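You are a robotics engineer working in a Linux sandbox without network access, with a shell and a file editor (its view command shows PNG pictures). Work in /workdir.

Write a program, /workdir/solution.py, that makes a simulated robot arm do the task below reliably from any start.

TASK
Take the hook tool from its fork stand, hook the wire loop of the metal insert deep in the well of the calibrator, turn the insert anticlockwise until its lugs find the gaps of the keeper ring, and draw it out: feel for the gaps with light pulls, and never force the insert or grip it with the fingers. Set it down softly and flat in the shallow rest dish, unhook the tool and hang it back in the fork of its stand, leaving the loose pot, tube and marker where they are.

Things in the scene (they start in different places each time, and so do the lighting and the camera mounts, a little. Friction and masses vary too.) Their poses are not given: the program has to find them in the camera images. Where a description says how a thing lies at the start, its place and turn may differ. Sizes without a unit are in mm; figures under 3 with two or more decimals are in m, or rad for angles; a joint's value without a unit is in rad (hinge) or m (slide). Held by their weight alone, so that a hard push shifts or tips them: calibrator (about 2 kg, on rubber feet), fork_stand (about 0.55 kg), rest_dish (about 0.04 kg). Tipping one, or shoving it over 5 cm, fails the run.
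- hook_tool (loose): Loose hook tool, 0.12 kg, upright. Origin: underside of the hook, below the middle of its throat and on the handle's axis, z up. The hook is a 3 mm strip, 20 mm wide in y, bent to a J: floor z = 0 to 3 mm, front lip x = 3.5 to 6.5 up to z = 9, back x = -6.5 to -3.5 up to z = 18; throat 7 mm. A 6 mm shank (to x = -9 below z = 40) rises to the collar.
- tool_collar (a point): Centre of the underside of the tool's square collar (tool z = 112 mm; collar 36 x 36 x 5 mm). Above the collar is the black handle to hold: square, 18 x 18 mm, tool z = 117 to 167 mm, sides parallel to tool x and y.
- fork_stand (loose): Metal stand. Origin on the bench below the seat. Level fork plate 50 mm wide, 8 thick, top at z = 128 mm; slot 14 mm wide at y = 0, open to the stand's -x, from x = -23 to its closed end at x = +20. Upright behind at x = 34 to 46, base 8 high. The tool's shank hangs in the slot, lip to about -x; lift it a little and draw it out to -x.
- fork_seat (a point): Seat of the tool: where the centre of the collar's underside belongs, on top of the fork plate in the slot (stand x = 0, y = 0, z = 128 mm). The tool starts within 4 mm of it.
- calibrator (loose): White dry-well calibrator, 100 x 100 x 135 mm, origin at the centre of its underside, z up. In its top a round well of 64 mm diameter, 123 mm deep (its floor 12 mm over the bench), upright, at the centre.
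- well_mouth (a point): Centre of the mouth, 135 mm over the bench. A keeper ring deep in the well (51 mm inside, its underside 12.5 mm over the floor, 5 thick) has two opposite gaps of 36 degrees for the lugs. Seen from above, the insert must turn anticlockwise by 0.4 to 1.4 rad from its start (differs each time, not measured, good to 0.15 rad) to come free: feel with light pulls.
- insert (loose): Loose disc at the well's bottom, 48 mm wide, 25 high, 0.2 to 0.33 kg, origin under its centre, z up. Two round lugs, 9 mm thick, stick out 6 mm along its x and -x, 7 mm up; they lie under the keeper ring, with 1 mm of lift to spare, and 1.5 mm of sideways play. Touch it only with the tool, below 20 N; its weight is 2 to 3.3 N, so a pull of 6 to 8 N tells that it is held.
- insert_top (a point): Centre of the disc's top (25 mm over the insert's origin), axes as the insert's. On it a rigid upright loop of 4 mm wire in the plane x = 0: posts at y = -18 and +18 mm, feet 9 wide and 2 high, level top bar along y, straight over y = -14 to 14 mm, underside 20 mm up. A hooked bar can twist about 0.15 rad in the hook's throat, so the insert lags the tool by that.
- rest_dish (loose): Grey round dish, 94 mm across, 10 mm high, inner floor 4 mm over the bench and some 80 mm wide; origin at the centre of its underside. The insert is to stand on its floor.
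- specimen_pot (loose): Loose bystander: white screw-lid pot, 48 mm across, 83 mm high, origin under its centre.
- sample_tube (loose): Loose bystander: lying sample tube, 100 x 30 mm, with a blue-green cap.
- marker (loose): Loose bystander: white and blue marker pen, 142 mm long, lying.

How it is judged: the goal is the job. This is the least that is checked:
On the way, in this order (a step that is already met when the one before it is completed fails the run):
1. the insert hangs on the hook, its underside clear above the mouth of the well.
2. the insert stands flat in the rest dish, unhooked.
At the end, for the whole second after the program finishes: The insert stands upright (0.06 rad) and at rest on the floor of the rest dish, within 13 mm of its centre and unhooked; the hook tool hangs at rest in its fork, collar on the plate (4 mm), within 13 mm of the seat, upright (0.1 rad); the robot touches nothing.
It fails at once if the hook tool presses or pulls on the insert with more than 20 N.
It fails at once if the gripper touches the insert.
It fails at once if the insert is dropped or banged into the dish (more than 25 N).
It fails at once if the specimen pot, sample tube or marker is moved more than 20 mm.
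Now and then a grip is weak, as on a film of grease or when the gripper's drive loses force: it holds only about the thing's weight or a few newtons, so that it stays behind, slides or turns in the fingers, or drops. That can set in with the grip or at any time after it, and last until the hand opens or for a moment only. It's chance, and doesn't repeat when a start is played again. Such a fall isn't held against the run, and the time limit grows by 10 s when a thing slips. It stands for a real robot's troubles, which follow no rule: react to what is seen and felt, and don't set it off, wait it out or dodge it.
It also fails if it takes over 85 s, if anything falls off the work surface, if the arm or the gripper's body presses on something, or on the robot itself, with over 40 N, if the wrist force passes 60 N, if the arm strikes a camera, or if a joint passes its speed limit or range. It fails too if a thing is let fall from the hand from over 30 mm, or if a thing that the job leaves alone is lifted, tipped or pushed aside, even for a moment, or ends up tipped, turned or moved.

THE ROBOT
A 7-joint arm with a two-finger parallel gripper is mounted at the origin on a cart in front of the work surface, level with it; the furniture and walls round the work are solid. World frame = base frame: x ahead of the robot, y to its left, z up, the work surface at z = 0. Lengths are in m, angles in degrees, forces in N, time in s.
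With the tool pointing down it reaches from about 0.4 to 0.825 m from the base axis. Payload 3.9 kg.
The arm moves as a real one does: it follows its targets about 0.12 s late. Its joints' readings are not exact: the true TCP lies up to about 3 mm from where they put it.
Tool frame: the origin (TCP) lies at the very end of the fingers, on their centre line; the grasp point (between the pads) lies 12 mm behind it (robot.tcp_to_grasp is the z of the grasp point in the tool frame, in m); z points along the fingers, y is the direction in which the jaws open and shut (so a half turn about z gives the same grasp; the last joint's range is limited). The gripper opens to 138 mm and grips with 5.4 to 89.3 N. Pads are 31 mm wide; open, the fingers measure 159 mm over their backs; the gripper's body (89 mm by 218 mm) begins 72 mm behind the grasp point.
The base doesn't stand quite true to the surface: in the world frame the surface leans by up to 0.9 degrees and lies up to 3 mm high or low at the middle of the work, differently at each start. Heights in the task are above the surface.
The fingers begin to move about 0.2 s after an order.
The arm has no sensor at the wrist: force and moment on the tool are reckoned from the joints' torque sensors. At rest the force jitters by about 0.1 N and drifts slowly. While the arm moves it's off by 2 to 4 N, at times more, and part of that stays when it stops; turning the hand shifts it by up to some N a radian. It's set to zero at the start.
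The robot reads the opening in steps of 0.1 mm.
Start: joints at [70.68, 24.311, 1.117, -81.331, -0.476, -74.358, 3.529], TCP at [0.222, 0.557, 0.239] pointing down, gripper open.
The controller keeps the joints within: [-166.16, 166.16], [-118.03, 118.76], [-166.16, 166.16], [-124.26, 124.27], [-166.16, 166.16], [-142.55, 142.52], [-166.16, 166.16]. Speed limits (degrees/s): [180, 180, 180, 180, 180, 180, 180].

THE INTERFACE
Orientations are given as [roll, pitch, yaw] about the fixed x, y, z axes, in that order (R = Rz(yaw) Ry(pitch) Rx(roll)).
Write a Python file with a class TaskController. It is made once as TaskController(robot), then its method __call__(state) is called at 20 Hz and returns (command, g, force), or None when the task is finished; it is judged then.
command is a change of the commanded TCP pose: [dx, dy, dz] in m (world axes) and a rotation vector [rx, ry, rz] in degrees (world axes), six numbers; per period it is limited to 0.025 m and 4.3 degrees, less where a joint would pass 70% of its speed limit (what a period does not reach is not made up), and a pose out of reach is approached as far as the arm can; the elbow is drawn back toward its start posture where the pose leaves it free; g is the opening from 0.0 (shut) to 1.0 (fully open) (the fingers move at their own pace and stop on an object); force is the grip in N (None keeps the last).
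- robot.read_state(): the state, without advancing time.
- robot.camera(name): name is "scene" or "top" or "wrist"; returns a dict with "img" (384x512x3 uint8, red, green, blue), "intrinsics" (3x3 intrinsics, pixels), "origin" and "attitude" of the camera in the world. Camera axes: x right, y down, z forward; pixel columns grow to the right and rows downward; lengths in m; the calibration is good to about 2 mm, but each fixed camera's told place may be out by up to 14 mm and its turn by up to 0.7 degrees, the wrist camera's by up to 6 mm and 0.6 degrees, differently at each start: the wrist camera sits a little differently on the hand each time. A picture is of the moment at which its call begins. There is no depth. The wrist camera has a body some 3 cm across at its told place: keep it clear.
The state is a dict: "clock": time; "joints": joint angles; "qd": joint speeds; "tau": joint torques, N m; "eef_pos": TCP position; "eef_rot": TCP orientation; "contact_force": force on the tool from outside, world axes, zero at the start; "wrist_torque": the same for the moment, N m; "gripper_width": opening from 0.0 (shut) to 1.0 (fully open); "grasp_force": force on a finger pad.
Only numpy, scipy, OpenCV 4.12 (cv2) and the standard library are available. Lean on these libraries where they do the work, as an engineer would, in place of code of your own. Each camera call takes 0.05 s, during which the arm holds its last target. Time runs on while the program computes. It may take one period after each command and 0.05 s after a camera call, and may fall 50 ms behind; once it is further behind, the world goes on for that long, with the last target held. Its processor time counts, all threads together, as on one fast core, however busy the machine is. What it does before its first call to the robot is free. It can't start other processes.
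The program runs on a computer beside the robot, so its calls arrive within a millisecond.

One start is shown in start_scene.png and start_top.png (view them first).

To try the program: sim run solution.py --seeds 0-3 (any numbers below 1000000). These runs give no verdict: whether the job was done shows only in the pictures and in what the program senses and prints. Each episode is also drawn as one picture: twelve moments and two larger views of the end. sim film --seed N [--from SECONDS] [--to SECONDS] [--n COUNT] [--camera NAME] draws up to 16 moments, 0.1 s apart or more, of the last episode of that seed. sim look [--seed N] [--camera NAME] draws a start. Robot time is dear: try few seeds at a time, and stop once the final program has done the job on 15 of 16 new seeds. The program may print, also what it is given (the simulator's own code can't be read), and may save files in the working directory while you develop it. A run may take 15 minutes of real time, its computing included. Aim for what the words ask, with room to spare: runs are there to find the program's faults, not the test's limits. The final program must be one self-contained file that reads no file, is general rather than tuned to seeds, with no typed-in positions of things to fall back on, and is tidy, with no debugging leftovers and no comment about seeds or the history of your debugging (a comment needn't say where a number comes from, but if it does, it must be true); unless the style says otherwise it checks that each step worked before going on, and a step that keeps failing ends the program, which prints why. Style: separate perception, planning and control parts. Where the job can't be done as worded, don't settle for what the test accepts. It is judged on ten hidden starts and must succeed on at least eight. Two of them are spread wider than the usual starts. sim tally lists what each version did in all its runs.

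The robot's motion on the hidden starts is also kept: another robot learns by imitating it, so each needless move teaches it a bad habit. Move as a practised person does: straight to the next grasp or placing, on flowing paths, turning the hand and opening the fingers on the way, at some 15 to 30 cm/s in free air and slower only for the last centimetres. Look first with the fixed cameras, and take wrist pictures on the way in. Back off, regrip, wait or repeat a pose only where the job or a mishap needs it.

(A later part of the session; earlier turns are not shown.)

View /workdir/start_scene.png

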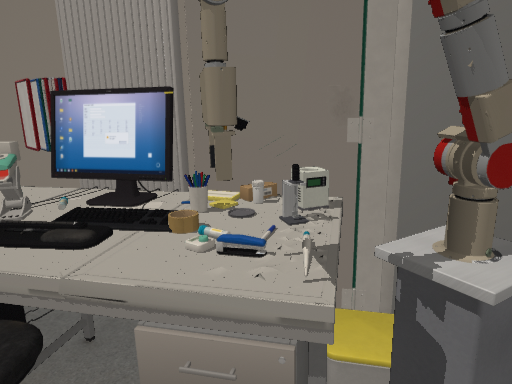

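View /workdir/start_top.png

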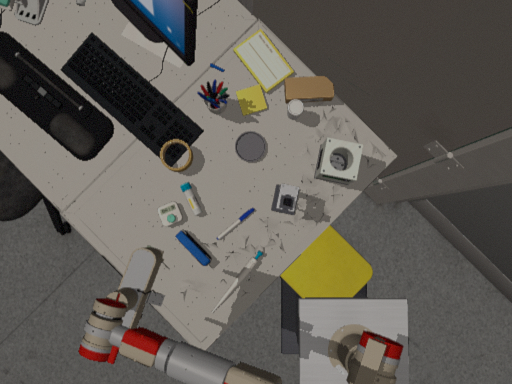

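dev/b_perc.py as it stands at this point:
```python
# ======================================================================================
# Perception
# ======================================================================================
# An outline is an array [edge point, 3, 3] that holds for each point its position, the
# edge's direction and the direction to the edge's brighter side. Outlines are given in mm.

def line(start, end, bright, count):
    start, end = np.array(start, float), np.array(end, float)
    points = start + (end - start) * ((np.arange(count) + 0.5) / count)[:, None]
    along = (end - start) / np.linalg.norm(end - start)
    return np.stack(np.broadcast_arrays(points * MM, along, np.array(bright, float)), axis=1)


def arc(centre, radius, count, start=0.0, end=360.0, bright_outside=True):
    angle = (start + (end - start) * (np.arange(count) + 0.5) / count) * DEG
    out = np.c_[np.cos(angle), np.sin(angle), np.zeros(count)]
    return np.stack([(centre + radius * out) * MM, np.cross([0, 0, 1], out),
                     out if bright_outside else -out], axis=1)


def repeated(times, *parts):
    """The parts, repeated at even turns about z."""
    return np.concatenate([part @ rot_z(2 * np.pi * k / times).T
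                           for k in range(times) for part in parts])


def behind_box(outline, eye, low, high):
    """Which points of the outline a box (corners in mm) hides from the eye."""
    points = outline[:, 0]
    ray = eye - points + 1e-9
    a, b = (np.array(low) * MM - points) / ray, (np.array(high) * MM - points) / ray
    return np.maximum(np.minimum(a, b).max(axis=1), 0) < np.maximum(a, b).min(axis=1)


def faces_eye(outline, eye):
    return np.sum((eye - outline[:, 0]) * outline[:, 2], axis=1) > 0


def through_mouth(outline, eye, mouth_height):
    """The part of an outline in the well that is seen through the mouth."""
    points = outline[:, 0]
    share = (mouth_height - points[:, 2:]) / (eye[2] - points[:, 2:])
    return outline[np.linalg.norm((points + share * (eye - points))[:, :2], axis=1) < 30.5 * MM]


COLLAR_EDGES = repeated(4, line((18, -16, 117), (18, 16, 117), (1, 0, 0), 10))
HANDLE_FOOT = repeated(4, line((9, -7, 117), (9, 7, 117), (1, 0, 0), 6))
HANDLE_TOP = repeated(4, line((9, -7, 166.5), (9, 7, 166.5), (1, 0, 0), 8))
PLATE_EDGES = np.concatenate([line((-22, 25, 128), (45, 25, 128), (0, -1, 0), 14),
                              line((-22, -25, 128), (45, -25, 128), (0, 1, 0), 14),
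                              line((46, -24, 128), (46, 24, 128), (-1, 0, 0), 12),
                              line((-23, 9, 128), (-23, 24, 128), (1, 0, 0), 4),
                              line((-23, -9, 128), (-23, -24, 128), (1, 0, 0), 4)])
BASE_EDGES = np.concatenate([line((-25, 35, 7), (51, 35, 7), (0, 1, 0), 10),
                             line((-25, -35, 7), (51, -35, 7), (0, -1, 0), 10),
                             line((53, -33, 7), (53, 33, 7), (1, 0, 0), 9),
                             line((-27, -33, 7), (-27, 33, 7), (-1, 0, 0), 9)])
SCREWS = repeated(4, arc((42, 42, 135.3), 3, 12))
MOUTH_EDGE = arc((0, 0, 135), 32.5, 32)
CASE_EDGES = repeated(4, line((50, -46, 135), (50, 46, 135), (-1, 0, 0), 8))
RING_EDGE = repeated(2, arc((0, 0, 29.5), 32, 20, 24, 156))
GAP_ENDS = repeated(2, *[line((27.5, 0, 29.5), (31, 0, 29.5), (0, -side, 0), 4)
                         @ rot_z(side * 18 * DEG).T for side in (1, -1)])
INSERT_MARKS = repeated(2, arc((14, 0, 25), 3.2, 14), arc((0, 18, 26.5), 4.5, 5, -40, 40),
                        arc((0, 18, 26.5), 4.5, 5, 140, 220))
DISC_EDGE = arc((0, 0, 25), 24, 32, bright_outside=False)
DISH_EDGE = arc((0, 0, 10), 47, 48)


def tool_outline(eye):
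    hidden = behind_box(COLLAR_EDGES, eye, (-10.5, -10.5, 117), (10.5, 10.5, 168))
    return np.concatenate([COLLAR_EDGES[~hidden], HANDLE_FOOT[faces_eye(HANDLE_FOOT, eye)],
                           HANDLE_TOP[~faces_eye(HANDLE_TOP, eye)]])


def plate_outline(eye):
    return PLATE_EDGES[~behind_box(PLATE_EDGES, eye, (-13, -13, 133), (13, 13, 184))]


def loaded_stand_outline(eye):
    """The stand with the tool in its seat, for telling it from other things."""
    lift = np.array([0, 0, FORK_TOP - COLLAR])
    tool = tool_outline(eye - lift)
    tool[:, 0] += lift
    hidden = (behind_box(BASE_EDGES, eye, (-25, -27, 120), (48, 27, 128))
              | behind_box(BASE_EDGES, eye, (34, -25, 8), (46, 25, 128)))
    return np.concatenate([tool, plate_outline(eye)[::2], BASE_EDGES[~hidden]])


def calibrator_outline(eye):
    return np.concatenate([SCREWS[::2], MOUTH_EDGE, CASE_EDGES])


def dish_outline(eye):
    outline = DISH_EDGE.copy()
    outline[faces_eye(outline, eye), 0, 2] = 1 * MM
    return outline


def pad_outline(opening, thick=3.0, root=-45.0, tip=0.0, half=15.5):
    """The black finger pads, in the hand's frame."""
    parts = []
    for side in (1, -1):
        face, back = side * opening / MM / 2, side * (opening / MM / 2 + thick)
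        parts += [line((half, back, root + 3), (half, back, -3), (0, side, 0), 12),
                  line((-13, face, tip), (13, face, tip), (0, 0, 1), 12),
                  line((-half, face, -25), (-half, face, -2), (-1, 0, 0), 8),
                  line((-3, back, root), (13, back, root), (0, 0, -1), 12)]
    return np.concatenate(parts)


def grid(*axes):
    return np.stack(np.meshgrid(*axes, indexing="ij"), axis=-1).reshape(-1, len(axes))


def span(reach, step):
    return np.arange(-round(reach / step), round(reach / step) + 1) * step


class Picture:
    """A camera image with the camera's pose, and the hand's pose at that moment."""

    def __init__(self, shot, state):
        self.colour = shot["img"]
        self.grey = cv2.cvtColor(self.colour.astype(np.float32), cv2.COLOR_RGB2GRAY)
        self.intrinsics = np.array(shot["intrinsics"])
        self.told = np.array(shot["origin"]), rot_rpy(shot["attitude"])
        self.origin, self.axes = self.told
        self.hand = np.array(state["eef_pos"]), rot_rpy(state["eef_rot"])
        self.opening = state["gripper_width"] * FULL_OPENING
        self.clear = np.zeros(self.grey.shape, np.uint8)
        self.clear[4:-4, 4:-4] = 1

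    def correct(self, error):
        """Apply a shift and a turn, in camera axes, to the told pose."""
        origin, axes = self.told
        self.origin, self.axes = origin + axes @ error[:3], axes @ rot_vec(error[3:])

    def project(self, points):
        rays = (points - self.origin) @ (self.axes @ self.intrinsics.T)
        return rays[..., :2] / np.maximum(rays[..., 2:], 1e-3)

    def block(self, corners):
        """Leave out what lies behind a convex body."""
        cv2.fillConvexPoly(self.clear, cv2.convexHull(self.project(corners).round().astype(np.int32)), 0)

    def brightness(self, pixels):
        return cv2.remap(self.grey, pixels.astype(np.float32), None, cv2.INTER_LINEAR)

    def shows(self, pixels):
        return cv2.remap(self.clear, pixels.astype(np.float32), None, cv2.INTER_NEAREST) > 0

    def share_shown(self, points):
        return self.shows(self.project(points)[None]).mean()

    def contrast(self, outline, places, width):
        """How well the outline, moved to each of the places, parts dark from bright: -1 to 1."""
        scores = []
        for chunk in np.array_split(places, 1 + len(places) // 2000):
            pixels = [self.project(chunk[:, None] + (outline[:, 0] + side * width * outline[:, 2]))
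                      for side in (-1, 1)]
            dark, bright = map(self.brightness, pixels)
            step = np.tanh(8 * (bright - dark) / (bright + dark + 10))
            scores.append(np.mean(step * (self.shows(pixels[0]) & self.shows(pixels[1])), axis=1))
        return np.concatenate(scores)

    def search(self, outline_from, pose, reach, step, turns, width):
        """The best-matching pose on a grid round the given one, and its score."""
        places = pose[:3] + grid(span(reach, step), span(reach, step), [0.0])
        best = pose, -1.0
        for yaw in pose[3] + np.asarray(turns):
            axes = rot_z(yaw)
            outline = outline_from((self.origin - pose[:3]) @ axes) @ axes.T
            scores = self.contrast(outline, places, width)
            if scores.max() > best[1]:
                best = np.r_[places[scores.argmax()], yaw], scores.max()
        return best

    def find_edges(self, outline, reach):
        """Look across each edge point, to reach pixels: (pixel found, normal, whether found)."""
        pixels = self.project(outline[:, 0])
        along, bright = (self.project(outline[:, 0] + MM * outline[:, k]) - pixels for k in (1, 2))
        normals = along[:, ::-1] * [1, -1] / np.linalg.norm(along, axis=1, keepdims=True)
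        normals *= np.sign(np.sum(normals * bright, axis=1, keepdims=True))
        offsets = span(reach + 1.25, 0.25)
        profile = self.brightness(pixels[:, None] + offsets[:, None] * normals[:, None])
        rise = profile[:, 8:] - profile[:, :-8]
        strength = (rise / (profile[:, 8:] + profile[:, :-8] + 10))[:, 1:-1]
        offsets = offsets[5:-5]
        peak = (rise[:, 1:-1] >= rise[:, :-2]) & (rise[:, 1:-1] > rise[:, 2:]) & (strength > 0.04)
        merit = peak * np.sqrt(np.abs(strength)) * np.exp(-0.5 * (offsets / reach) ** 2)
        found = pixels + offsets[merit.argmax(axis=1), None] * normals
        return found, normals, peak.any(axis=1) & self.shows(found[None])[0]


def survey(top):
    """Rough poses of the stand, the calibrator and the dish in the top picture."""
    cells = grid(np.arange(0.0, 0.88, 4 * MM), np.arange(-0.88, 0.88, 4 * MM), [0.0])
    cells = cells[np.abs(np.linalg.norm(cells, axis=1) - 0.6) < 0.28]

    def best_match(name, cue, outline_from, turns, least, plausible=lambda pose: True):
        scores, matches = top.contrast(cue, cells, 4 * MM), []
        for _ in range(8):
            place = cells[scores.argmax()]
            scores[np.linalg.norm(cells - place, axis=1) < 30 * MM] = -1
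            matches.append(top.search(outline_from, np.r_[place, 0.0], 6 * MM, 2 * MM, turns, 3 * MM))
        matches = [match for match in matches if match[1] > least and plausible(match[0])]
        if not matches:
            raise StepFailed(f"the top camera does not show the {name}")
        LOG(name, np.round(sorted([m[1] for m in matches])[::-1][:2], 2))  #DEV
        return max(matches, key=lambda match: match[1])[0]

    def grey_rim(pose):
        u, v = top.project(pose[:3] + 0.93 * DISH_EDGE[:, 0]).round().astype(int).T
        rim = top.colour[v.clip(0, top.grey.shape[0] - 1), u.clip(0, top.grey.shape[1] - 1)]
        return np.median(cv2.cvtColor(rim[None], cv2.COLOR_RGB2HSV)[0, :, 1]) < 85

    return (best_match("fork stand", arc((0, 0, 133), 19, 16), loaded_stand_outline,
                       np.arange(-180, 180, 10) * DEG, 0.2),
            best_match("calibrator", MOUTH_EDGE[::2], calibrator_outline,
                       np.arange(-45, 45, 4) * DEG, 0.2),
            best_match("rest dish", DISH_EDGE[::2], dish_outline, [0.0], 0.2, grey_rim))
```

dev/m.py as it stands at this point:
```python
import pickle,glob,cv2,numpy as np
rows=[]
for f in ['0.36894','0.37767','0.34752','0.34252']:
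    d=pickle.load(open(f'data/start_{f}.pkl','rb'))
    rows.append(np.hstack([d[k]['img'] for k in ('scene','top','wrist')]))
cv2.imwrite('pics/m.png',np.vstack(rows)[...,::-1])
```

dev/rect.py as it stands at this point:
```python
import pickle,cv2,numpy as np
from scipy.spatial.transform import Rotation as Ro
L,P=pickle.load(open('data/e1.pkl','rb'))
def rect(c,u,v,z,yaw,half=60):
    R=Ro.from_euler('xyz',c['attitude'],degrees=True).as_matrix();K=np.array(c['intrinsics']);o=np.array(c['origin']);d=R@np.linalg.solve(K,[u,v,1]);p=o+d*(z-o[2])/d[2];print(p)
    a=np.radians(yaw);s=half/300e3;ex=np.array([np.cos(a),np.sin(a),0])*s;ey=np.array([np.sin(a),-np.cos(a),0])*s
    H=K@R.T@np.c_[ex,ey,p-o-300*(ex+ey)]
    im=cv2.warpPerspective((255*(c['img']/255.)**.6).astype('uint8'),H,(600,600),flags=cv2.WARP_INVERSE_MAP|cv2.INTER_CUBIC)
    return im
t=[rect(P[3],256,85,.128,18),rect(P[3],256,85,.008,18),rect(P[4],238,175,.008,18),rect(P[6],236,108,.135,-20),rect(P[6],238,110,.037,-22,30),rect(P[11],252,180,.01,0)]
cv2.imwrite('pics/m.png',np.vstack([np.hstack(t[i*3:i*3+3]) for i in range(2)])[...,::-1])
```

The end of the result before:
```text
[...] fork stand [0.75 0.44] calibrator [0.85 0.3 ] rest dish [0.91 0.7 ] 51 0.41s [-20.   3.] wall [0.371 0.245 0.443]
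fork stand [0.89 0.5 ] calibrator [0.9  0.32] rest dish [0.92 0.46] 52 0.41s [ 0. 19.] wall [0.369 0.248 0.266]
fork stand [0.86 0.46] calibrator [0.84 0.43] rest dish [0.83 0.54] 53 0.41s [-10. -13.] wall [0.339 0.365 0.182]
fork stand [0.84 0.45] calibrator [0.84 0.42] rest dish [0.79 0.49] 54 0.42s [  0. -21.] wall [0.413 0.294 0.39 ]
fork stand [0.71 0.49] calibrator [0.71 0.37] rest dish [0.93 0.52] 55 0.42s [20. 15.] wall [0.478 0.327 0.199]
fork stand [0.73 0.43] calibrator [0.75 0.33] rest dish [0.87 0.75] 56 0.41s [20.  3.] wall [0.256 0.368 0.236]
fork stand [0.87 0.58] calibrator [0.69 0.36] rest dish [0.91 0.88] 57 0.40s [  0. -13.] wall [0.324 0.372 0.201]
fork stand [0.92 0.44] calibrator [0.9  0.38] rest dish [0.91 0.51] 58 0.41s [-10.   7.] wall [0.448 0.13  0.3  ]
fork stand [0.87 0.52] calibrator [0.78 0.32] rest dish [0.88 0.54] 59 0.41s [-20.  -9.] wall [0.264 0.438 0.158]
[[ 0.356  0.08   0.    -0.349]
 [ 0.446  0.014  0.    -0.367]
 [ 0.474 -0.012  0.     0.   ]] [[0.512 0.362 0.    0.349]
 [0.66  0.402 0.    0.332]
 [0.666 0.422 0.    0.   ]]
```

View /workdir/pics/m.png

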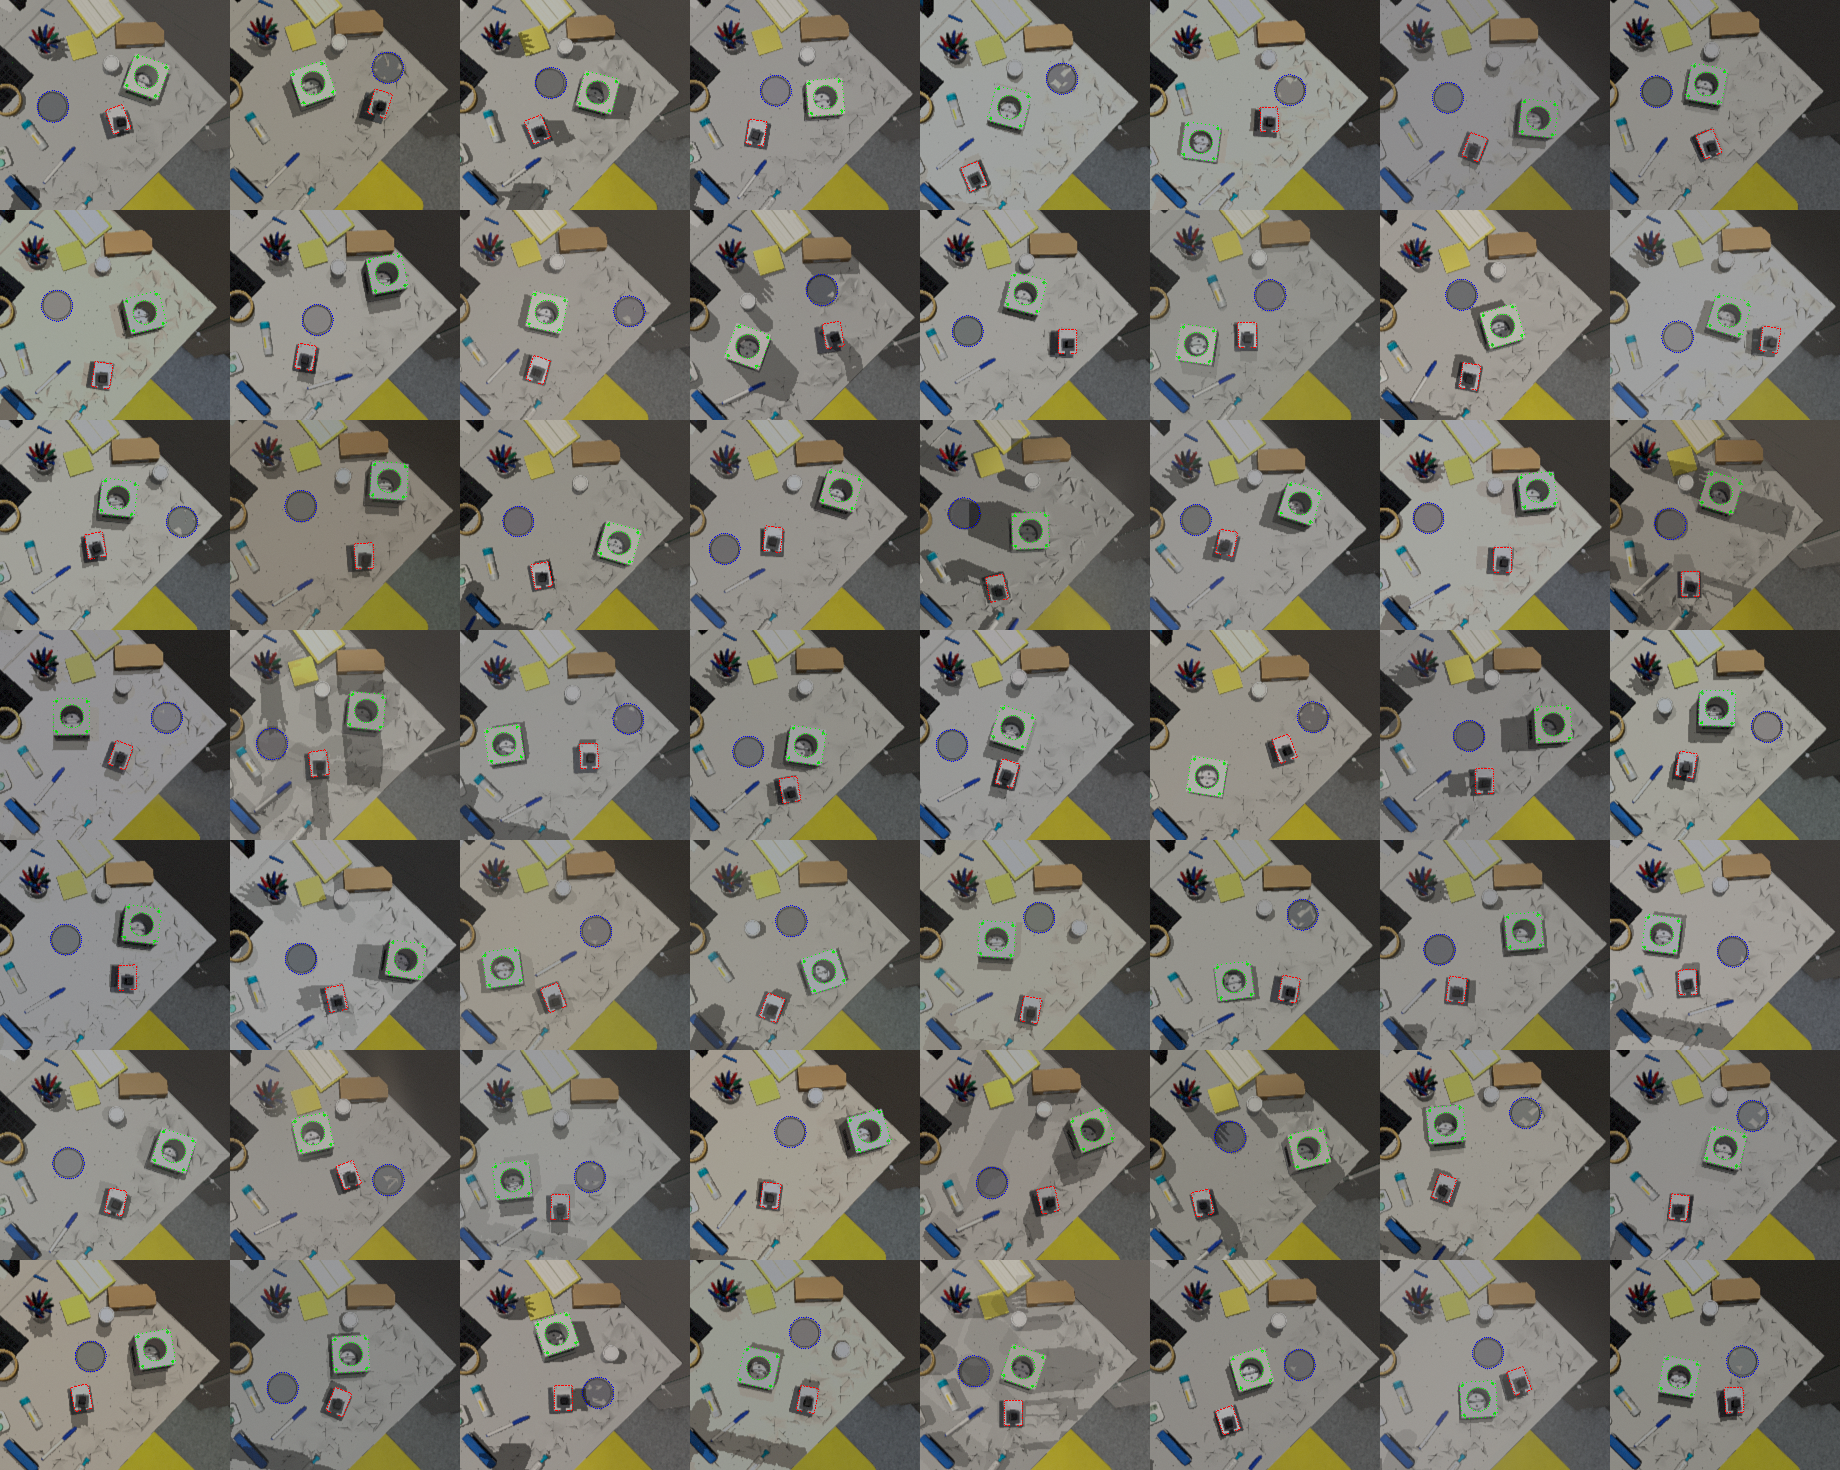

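```bash
cd /workdir; cat > dev/c_scene.py <<'E'
class Scene:
    """Joint Gaussian estimate of the things' poses, the bench's lean and the wrist camera's mount.

    The top picture gives the prior; each wrist picture refines it by fitting outlines to edges.
    """

    SIZES = dict(mount=6, shake=2, swell=1, lean=2, stand=4, tool=4, well=4, ring=4, insert=4, dish=4)

    def __init__(self, stand, well, dish):
        ends = np.cumsum(list(self.SIZES.values()))
        self.at = {name: np.arange(end - size, end) for (name, size), end in zip(self.SIZES.items(), ends)}
        self.mean, self.cov = np.zeros(ends[-1]), np.zeros((ends[-1], ends[-1]))
        self.fits = dict.fromkeys(self.SIZES, 0)
        self.turn_votes = np.zeros((2, len(HALF_TURN)))
        poses = dict(stand=stand, tool=stand + (FORK_TOP - COLLAR) * UP, well=well, ring=well,
                     insert=well + WELL_FLOOR * UP, dish=dish)
        for name, pose in poses.items():
            self.mean[self.at[name]] = pose
        self._doubt(["mount"], [3 * MM] * 3 + [0.35 * DEG] * 3)
        self._doubt(poses, [15 * MM, 15 * MM, 3 * MM, 0])
        for group in (["stand", "tool"], ["well", "ring", "insert"], ["dish"]):
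            self._doubt(group, [3 * MM, 3 * MM, 1 * MM, 0])
        for name in poses:
            play = dict(tool=2.5 * MM, insert=1 * MM).get(name, 0.1 * MM)
            self._doubt([name], [play, play, 0.1 * MM, 10 * DEG])
        for axis in range(2):
            effect = np.zeros(len(self.mean))
            effect[self.at["lean"][axis]] = 1
            for name, pose in poses.items():
                effect[self.at[name][2]] = (pose - (stand + well + dish) / 3)[axis]
            self.cov += np.outer(effect, effect) * (0.5 * DEG) ** 2

    def __getitem__(self, name):
        return self.mean[self.at[name]]

    def _doubt(self, names, sigmas):
        """Add an error that the named things share."""
        for k, sigma in enumerate(sigmas):
            index = [self.at[name][k] for name in names]
            self.cov[np.ix_(index, index)] += sigma ** 2

    def reset(self, name, value, sigmas):
        index = self.at[name]
        self.mean[index], self.cov[index], self.cov[:, index] = value, 0, 0
        self._doubt([name], sigmas)

    def _frame(self, name, picture, values):
        if name == "mount":
            return picture.hand
        pose, lean = values[self.at[name]], values[self.at["lean"]]
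        return pose[:3], rot_vec([lean[1], -lean[0], 0]) @ rot_z(pose[3])

    def _aim(self, picture, values):
        picture.correct(values[self.at["mount"]] + np.r_[0, 0, 0, values[self.at["shake"]], 0])

    def _placed(self, name, outline, picture, values):
        origin, axes = self._frame(name, picture, values)
        placed = outline @ axes.T
        placed[:, 0] += origin
        return placed

    def _fit(self, name, outline_from, picture, reaches=(3.0, 1.5), least=0.5):
        """Update the estimate from one thing's edges, if enough of them are where they should be."""
        index = np.unique(np.concatenate([self.at[key] for key in ("mount", "shake", "swell", "lean", name)]))
        prior = np.linalg.inv(self.cov[np.ix_(index, index)])
        self._aim(picture, self.mean)
        origin, axes = self._frame(name, picture, self.mean)
        outline = outline_from((picture.origin - origin) @ axes)
        if len(outline):
            outline = outline[picture.shows(picture.project(outline[None, :, 0] @ axes.T + origin))[0]]
        if len(outline) < 16:
            return False
        values = self.mean.copy()
        for reach in reaches:
            self._aim(picture, values)
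            pixels, normals, found = picture.find_edges(self._placed(name, outline, picture, values), reach)

            def misfit(trial):
                self._aim(picture, trial)
                origin, axes = self._frame(name, picture, trial)
                gaps = picture.project(outline[:, 0] @ axes.T + origin) - pixels
                return np.sum(gaps * normals, axis=1) + trial[self.at["swell"]]

            start = misfit(values)
            slope = np.stack([misfit(values + nudge) - start
                              for nudge in 1e-5 * np.eye(len(values))[index]], axis=1) / 1e-5
            error = start
            for scale in np.geomspace(reach, 0.5, 5):
                weight = found / (1 + (error / scale) ** 2) ** 2 / EDGE_NOISE ** 2
                information = prior + (slope.T * weight) @ slope
                step = -np.linalg.solve(information, slope.T @ (weight * start)
                                        + prior @ (values - self.mean)[index])
                error = start + slope @ step
            values[index] += step
        good = np.mean(found & (np.abs(error) < 0.7)) > least
        FIT(self, name, picture, pixels, found, error, good, values)  #DEV
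        if good:
            gain = self.cov[:, index] @ prior
            self.cov -= gain @ (self.cov[np.ix_(index, index)] - np.linalg.inv(information)) @ gain.T
            self.cov = (self.cov + self.cov.T) / 2
            self.mean += gain @ (values - self.mean)[index]
            self.fits[name] += 1
        self._aim(picture, self.mean)
        return good

    def admit(self, picture, speed, holding):
        """Prepare a wrist picture: correct its pose and leave out the gripper and what it holds."""
        self.reset("shake", 0, [(0.04 + 1.0 * speed) * DEG] * 2)
        self.reset("swell", 0, [0.25])
        self._aim(picture, self.mean)
        jaw = picture.opening / MM / 2
        bodies = [np.r_[grid([-17, 17], [jaw - 1, jaw + 13], [2]), grid([-24, 24], [jaw - 1, jaw + 30], [-85])]
                  * [1, side, 1] for side in (1, -1)]
        bodies.append(grid([-40, 18], [-110, 110], [-88]))
        if holding:
            bodies += [grid([-21, 21], [-21, 21], [5, 14]), grid([-11, 11], [-11, 11], [-45, 5]),
                       grid([-12, 12], [-10, 10], [84, 126])]
        for corners in bodies:
            picture.block(corners * MM @ picture.hand[1].T + picture.hand[0])

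    def see_pads(self, picture):
        """The finger pads show how the camera sits on the hand."""
        self.reset("shake", 0, [0.02 * DEG] * 2)
        self.reset("swell", 0, [0.15])
        outline = pad_outline(picture.opening)
        shifts = grid(span(8 * MM, MM), span(8 * MM, MM), span(6 * MM, 2 * MM))
        scores = picture.contrast(outline @ picture.hand[1].T, picture.hand[0] - shifts @ picture.axes.T, 1.2 * MM)
        self.mean[self.at["mount"][:3]] = shifts[scores.argmax()]
        return self._fit("mount", lambda eye: outline, picture, (3.0, 2.0, 1.5))

    def _acquire(self, name, outline_from, picture, turns=(0.0,)):
        """Search for a thing as far round as its place is in doubt. False if it is out of view."""
        pose, index = self[name], self.at[name][:2]
        outline = outline_from((picture.origin - pose[:3]) @ rot_z(pose[3]))
        if picture.share_shown(outline[:, 0] @ rot_z(pose[3]).T + pose[:3]) < (0.4 if self.fits[name] else 0.6):
            return False
        if self.fits[name]:
            return True
        doubt = self.cov[np.ix_(index, index)]
        pose, _ = picture.search(outline_from, pose, 2 * np.sqrt(doubt.trace()), 3 * MM, [0.0], 3.5 * MM)
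        pose, score = picture.search(outline_from, pose, 3 * MM, 1 * MM, turns, 2 * MM)
        LOG("acquire", name, round(score, 2))  #DEV
        if score < 0.4:
            return False
        self.mean += self.cov[:, index] @ np.linalg.solve(doubt, pose[:2] - self.mean[index])
        self.mean[self.at[name][3]] = pose[3]
        return True

    def see_tool_in_fork(self, picture):
        if not self.fits["tool"]:
            if not self._acquire("stand", loaded_stand_outline, picture, span(9 * DEG, 3 * DEG)):
                return
            pose, _ = picture.search(tool_outline, self["tool"], 6 * MM, 1.5 * MM, span(28 * DEG, 4 * DEG), 1.5 * MM)
            self.mean[self.at["tool"]] = pose
        if not self.fits["stand"]:
            pose, _ = picture.search(plate_outline, self["stand"], 4 * MM, 1 * MM, span(8 * DEG, 2 * DEG), 1 * MM)
            self.mean[self.at["stand"]] = pose
        self._fit("tool", tool_outline, picture)
        self._fit("stand", plate_outline, picture, least=0.4)

    def see_dish(self, picture):
        if self._acquire("dish", dish_outline, picture):
            self._fit("dish", dish_outline, picture)

    def see_calibrator(self, picture):
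        return (self._acquire("well", calibrator_outline, picture, span(4 * DEG, 1 * DEG))
                and self._fit("well", lambda eye: SCREWS, picture))

    def see_insert(self, picture):
        """Vote on the turn of the keeper ring and of the insert, then fit both."""
        views = (("ring", np.concatenate([RING_EDGE, GAP_ENDS]), WELL_MOUTH, 0.0),
                 ("insert", INSERT_MARKS, WELL_MOUTH - WELL_FLOOR, 1 * MM))
        for votes, (name, marks, mouth, play) in zip(self.turn_votes, views):
            origin, axes = self._frame(name, picture, self.mean)
            axes = axes @ rot_z(-self[name][3])
            eye = (picture.origin - origin) @ axes
            if len(through_mouth(DISC_EDGE, eye, WELL_MOUTH - WELL_FLOOR)) < 0.4 * len(DISC_EDGE):
                return
            places = origin + grid(span(play, MM), span(play, MM), [0.0])
            for k, turn in enumerate(HALF_TURN):
                seen = through_mouth(marks @ rot_z(turn).T, eye, mouth)
                votes[k] += picture.contrast(seen @ axes.T, places, 1.5 * MM).max() * len(seen) / len(marks)
            best = HALF_TURN[votes.argmax()]
            LOG("votes", name, round(best / DEG), votes.max().round(2), votes[np.abs(wrap(HALF_TURN - best, np.pi)) > 25 * DEG].max().round(2))  #DEV
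            if not self.fits[name] or abs(wrap(best - self[name][3], np.pi)) > 8 * DEG:
                self.mean[self.at[name][3]] = best
                self._doubt([name], [play, play, 0, 10 * DEG])
                self.fits[name] = 0
            self._fit(name, lambda eye: through_mouth(marks, eye, mouth), picture, (1.5, 1.25), 0.4)


E
python3 - <<'E'
s=open('/workdir/dev/b_perc.py').read()
s=s.replace('''DISH_EDGE = arc((0, 0, 10), 47, 48)
''','''DISH_EDGE = arc((0, 0, 10), 47, 48)
HALF_TURN = np.arange(-90, 90, 4) * DEG
EDGE_NOISE = 0.5  # pixels
''')
open('/workdir/dev/b_perc.py','w').write(s)
E
cat > dev/lib.py <<'E'
import pickle,time,sys,glob
def LOG(*a): print('   ',*a)
DRAW=[]
def FIT(s,name,pic,px,found,err,good,v):
    ok=found&(np.abs(err)<.7);p=v[s.at[name]]
    print('    fit',name,good,len(px),'%.2f'%ok.mean(),'rms %.2f'%np.sqrt((err[ok]**2).mean()),p[:3]*1e3,p[3:]/DEG,'swell',v[s.at['swell']],'shake',v[s.at['shake']]/DEG)
    c=px.mean(0);r=max(30,np.abs(px-c).max()+8);k=150/r
    im=cv2.warpAffine((255*(pic.colour/255.)**.7*(.8+.2*pic.clear[...,None])).astype('uint8'),np.array([[k,0,150-k*c[0]],[0,k,150-k*c[1]]]),(300,300),flags=cv2.INTER_CUBIC)
    for q,o in zip((px-c)*k+150,ok): cv2.circle(im,tuple(q.round().astype(int).tolist()),1,(0,255,0) if o else (255,0,0),-1)
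    DRAW.append(im)
def show(T,n=6):
    T=T+[T[0]*0]*(-len(T)%n);cv2.imwrite('pics/m.png',np.vstack([np.hstack(T[i:i+n]) for i in range(0,len(T),n)])[...,::-1])
exec(''.join(open(f'dev/{f}.py').read() for f in ('a_head','b_perc','c_scene')))
np.set_printoptions(precision=2,suppress=True,linewidth=200)
E
cat > dev/t2.py <<'E'
exec(open('dev/lib.py').read())
for f in ['0.37767','0.34752','0.34252','0.36894']:
    d=pickle.load(open(f'data/start_{f}.pkl','rb'));S=Scene(*survey(Picture(d['top'],d['state'])))
    w=d['wrist'];R=rot_rpy(w['attitude'])@rot_rpy([-14.59,-.053,90.025]).T;p=Picture(w,d['state']);p.hand=(w['origin']-R@[.07543,.01629,-.17846],R);S.see_pads(p)
L,P=pickle.load(open('data/e1.pkl','rb'))
for i,w in enumerate(P[1:]):
    p=Picture(w,w['state']);t=time.process_time();S.admit(p,.2 if i<2 else 0,False);S.see_tool_in_fork(p);S.see_dish(p)
    if S.see_calibrator(p): S.see_insert(p)
    print(i,'%.3f'%(time.process_time()-t),S['mount'][:3]*1e3,S['mount'][3:]/DEG,S['lean']/DEG)
show(DRAW[:42])
E
export OMP_NUM_THREADS=1; python3 dev/t2.py
```

View /workdir/pics/m.png

```text
    fork stand [0.86 0.5 ]
    calibrator [0.85 0.37]
    rest dish [0.9  0.54]
    fit mount True 88 0.73 rms 0.28 [ 0.97 -4.16  1.2 ] [ 0.1   0.61 -0.59] swell [-0.02] shake [0. 0.]
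    fork stand [0.87 0.5 ]
    calibrator [0.91 0.36]
    rest dish [0.94 0.54]
    fit mount True 88 0.75 rms 0.27 [-1.03 -4.88 -2.15] [-0.05 -0.03 -0.35] swell [-0.19] shake [-0. -0.]
    fork stand [0.85 0.48]
    calibrator [0.82 0.33]
    rest dish [0.87 0.52]
    fit mount True 88 0.66 rms 0.25 [-1.46 -2.2   6.28] [0.1  0.51 0.11] swell [0.09] shake [0. 0.]
    fork stand [0.83 0.5 ]
    calibrator [0.87 0.32]
    rest dish [0.94 0.7 ]
    fit mount True 88 0.60 rms 0.26 [-5.1  -5.26  2.41] [ 0.03  0.68 -0.59] swell [-0.1] shake [0. 0.]
0 0.001 [-5.1  -5.26  2.41] [ 0.03  0.68 -0.59] [0. 0.]
    acquire stand 0.85
    fit tool True 62 0.85 rms 0.20 [497.94 194.73  16.51] [6.01] swell [-0.01] shake [0.05 0.03]
    fit stand True 38 0.89 rms 0.24 [497.81 194.2   -4.3 ] [16.88] swell [0.26] shake [0.09 0.03]
    acquire dish 0.97
    fit dish True 48 0.73 rms 0.34 [557.77 383.68  -3.23] [0.] swell [0.24] shake [0.05 0.05]
1 0.043 [-5.18 -4.97  2.33] [ 0.13  0.71 -0.59] [-0.06  0.39]
    fit tool True 68 0.84 rms 0.25 [496.79 193.12  11.74] [5.98] swell [0.24] shake [-0.   -0.01]
    fit stand True 48 0.85 rms 0.31 [496.64 193.62  -4.  ] [16.94] swell [0.2] shake [-0.   -0.01]
    fit dish True 48 0.79 rms 0.38 [557.49 382.73  -3.59] [0.] swell [0.2] shake [-0.   -0.01]
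2 0.022 [-4.88 -4.7   2.33] [ 0.22  0.62 -0.57] [-0.12  0.19]
    fit tool True 62 0.85 rms 0.30 [496.38 192.93  12.33] [5.94] swell [0.14] shake [ 0.04 -0.08]
    fit stand True 41 0.73 rms 0.33 [496.17 193.77  -3.88] [16.9] swell [0.18] shake [ 0.05 -0.07]
    fit dish True 44 0.64 rms 0.31 [557.03 382.68  -3.47] [0.] swell [0.18] shake [ 0.05 -0.07]
    acquire well 0.84
    fit well True 48 0.92 rms 0.25 [626.4  120.65  -1.33] [-19.32] swell [0.17] shake [ 0.05 -0.07]
    votes ring 50 0.35 0.25
    fit ring True 21 0.95 rms 0.34 [626.29 120.79  -1.33] [49.12] swell [0.17] shake [ 0.05 -0.07]
    votes insert -22 0.49 0.25
    fit insert True 24 0.96 rms 0.19 [626.96 121.57  10.66] [-23.46] swell [0.17] shake [ 0.05 -0.07]
3 0.056 [-4.64 -4.35  2.27] [ 0.32  0.59 -0.44] [-0.05  0.21]
    fit tool True 62 0.84 rms 0.32 [495.35 192.62  12.57] [5.95] swell [0.14] shake [ 0.02 -0.06]
    fit stand True 41 0.59 rms 0.36 [495.05 193.19  -3.3 ] [16.89] swell [0.12] shake [ 0.03 -0.05]
    fit dish True 24 0.71 rms 0.29 [555.6  382.05  -3.11] [0.] swell [0.12] shake [ 0.03 -0.05]
    fit well True 24 0.92 rms 0.29 [625.14 120.71  -1.78] [-19.28] swell [0.13] shake [ 0.03 -0.05]
4 0.031 [-5.31 -4.35  2.13] [ 0.32  0.81 -0.4 ] [-0.27  0.18]
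    fit tool True 55 0.65 rms 0.40 [495.8  192.67  12.7 ] [5.77] swell [0.15] shake [-0.06 -0.07]
    fit stand True 38 0.92 rms 0.26 [495.54 193.34  -3.25] [16.74] swell [0.12] shake [-0.05 -0.07]
    fit dish True 48 0.92 rms 0.37 [556.91 382.03  -2.64] [0.01] swell [0.11] shake [-0.04 -0.06]
    fit well True 48 1.00 rms 0.27 [625.85 120.69  -1.42] [-19.45] swell [0.1] shake [-0.05 -0.05]
    votes ring 50 1.34 0.79
    fit ring True 56 0.91 rms 0.32 [625.88 120.75  -1.58] [48.91] swell [0.08] shake [-0.05 -0.05]
    votes insert -22 1.48 0.46
    fit insert True 48 1.00 rms 0.17 [626.5  121.42  10.42] [-23.77] swell [0.09] shake [-0.05 -0.05]
5 0.054 [-4.13 -4.36  2.33] [ 0.3   0.48 -0.27] [0.01 0.3 ]
    fit stand True 23 0.96 rms 0.26 [496.07 193.51  -3.31] [16.68] swell [0.24] shake [ 0.   -0.03]
    fit well True 48 0.94 rms 0.29 [625.94 120.77  -1.61] [-19.47] swell [0.1] shake [-0.01 -0.06]
    votes ring 50 1.84 1.07
    fit ring True 28 0.93 rms 0.29 [625.91 120.72  -1.73] [48.87] swell [0.07] shake [-0.02 -0.05]
    votes insert -22 2.16 0.87
    fit insert True 42 0.88 rms 0.31 [626.49 121.48  10.3 ] [-23.8] swell [0.07] shake [-0.02 -0.05]
6 0.040 [-3.94 -4.43  2.38] [ 0.27  0.43 -0.24] [0.05 0.31]
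    fit well True 48 0.90 rms 0.33 [625.35 120.33  -1.44] [-19.49] swell [0.11] shake [-0.02 -0.09]
    votes ring 50 2.26 1.31
    fit ring True 25 0.88 rms 0.28 [625.33 120.33  -1.56] [48.84] swell [0.09] shake [-0.03 -0.08]
    votes insert -22 2.79 1.15
    fit insert True 32 0.94 rms 0.37 [625.88 121.14  10.48] [-23.78] swell [0.12] shake [-0.03 -0.09]
7 0.029 [-4.09 -4.29  2.3 ] [ 0.31  0.5  -0.18] [-0.01  0.25]
    fit well True 48 0.90 rms 0.37 [625.18 121.5   -1.66] [-19.43] swell [0.1] shake [0.06 0.13]
    votes ring 50 2.68 1.61
    fit ring True 24 1.00 rms 0.30 [625.27 121.59  -1.82] [48.95] swell [0.1] shake [0.06 0.13]
    votes insert -22 3.28 1.43
    fit insert True 28 0.79 rms 0.35 [625.74 122.33  10.26] [-23.77] swell [0.1] shake [0.06 0.13]
8 0.032 [-4.12 -4.74  2.47] [ 0.11  0.52 -0.22] [-0.03  0.44]
    fit tool True 21 0.57 rms 0.40 [495.77 194.01  12.57] [5.66] swell [0.19] shake [-0.03  0.05]
    fit stand True 29 0.90 rms 0.31 [495.18 194.65  -3.22] [16.69] swell [0.57] shake [0.02 0.1 ]
    fit dish True 22 0.77 rms 0.32 [556.18 383.03  -1.56] [0.01] swell [0.5] shake [0.03 0.12]
    fit well True 48 0.83 rms 0.40 [624.93 121.73  -1.69] [-19.4] swell [0.37] shake [0.04 0.12]
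    votes ring 50 3.15 1.87
    fit ring True 28 0.93 rms 0.36 [625.04 121.73  -1.94] [49.06] swell [0.35] shake [0.03 0.12]
    votes insert -22 4.03 1.92
    fit insert True 40 0.82 rms 0.34 [625.5  122.55  10.18] [-23.74] swell [0.31] shake [0.03 0.12]
9 0.051 [-4.39 -4.78  2.45] [ 0.09  0.61 -0.23] [-0.08  0.45]
    fit tool True 56 0.70 rms 0.38 [495.67 194.13  12.63] [5.55] swell [0.39] shake [-0.04  0.09]
    fit stand True 35 0.89 rms 0.46 [495.32 194.94  -3.16] [16.6] swell [0.38] shake [-0.06  0.1 ]
    fit dish True 48 0.67 rms 0.33 [556.77 383.23  -1.61] [0.01] swell [0.32] shake [-0.06  0.09]
10 0.026 [-4.19 -4.77  2.49] [ 0.07  0.57 -0.15] [-0.05  0.5 ]
    fit tool True 55 0.73 rms 0.31 [495.75 194.34  12.56] [5.53] swell [0.41] shake [-0.05  0.07]
    fit stand True 35 0.97 rms 0.36 [495.42 195.07  -3.16] [16.57] swell [0.39] shake [-0.06  0.08]
    fit dish True 48 0.60 rms 0.30 [557.03 383.34  -1.69] [0.02] swell [0.35] shake [-0.06  0.07]
11 0.022 [-4.09 -4.74  2.51] [ 0.06  0.55 -0.1 ] [-0.04  0.52]
```

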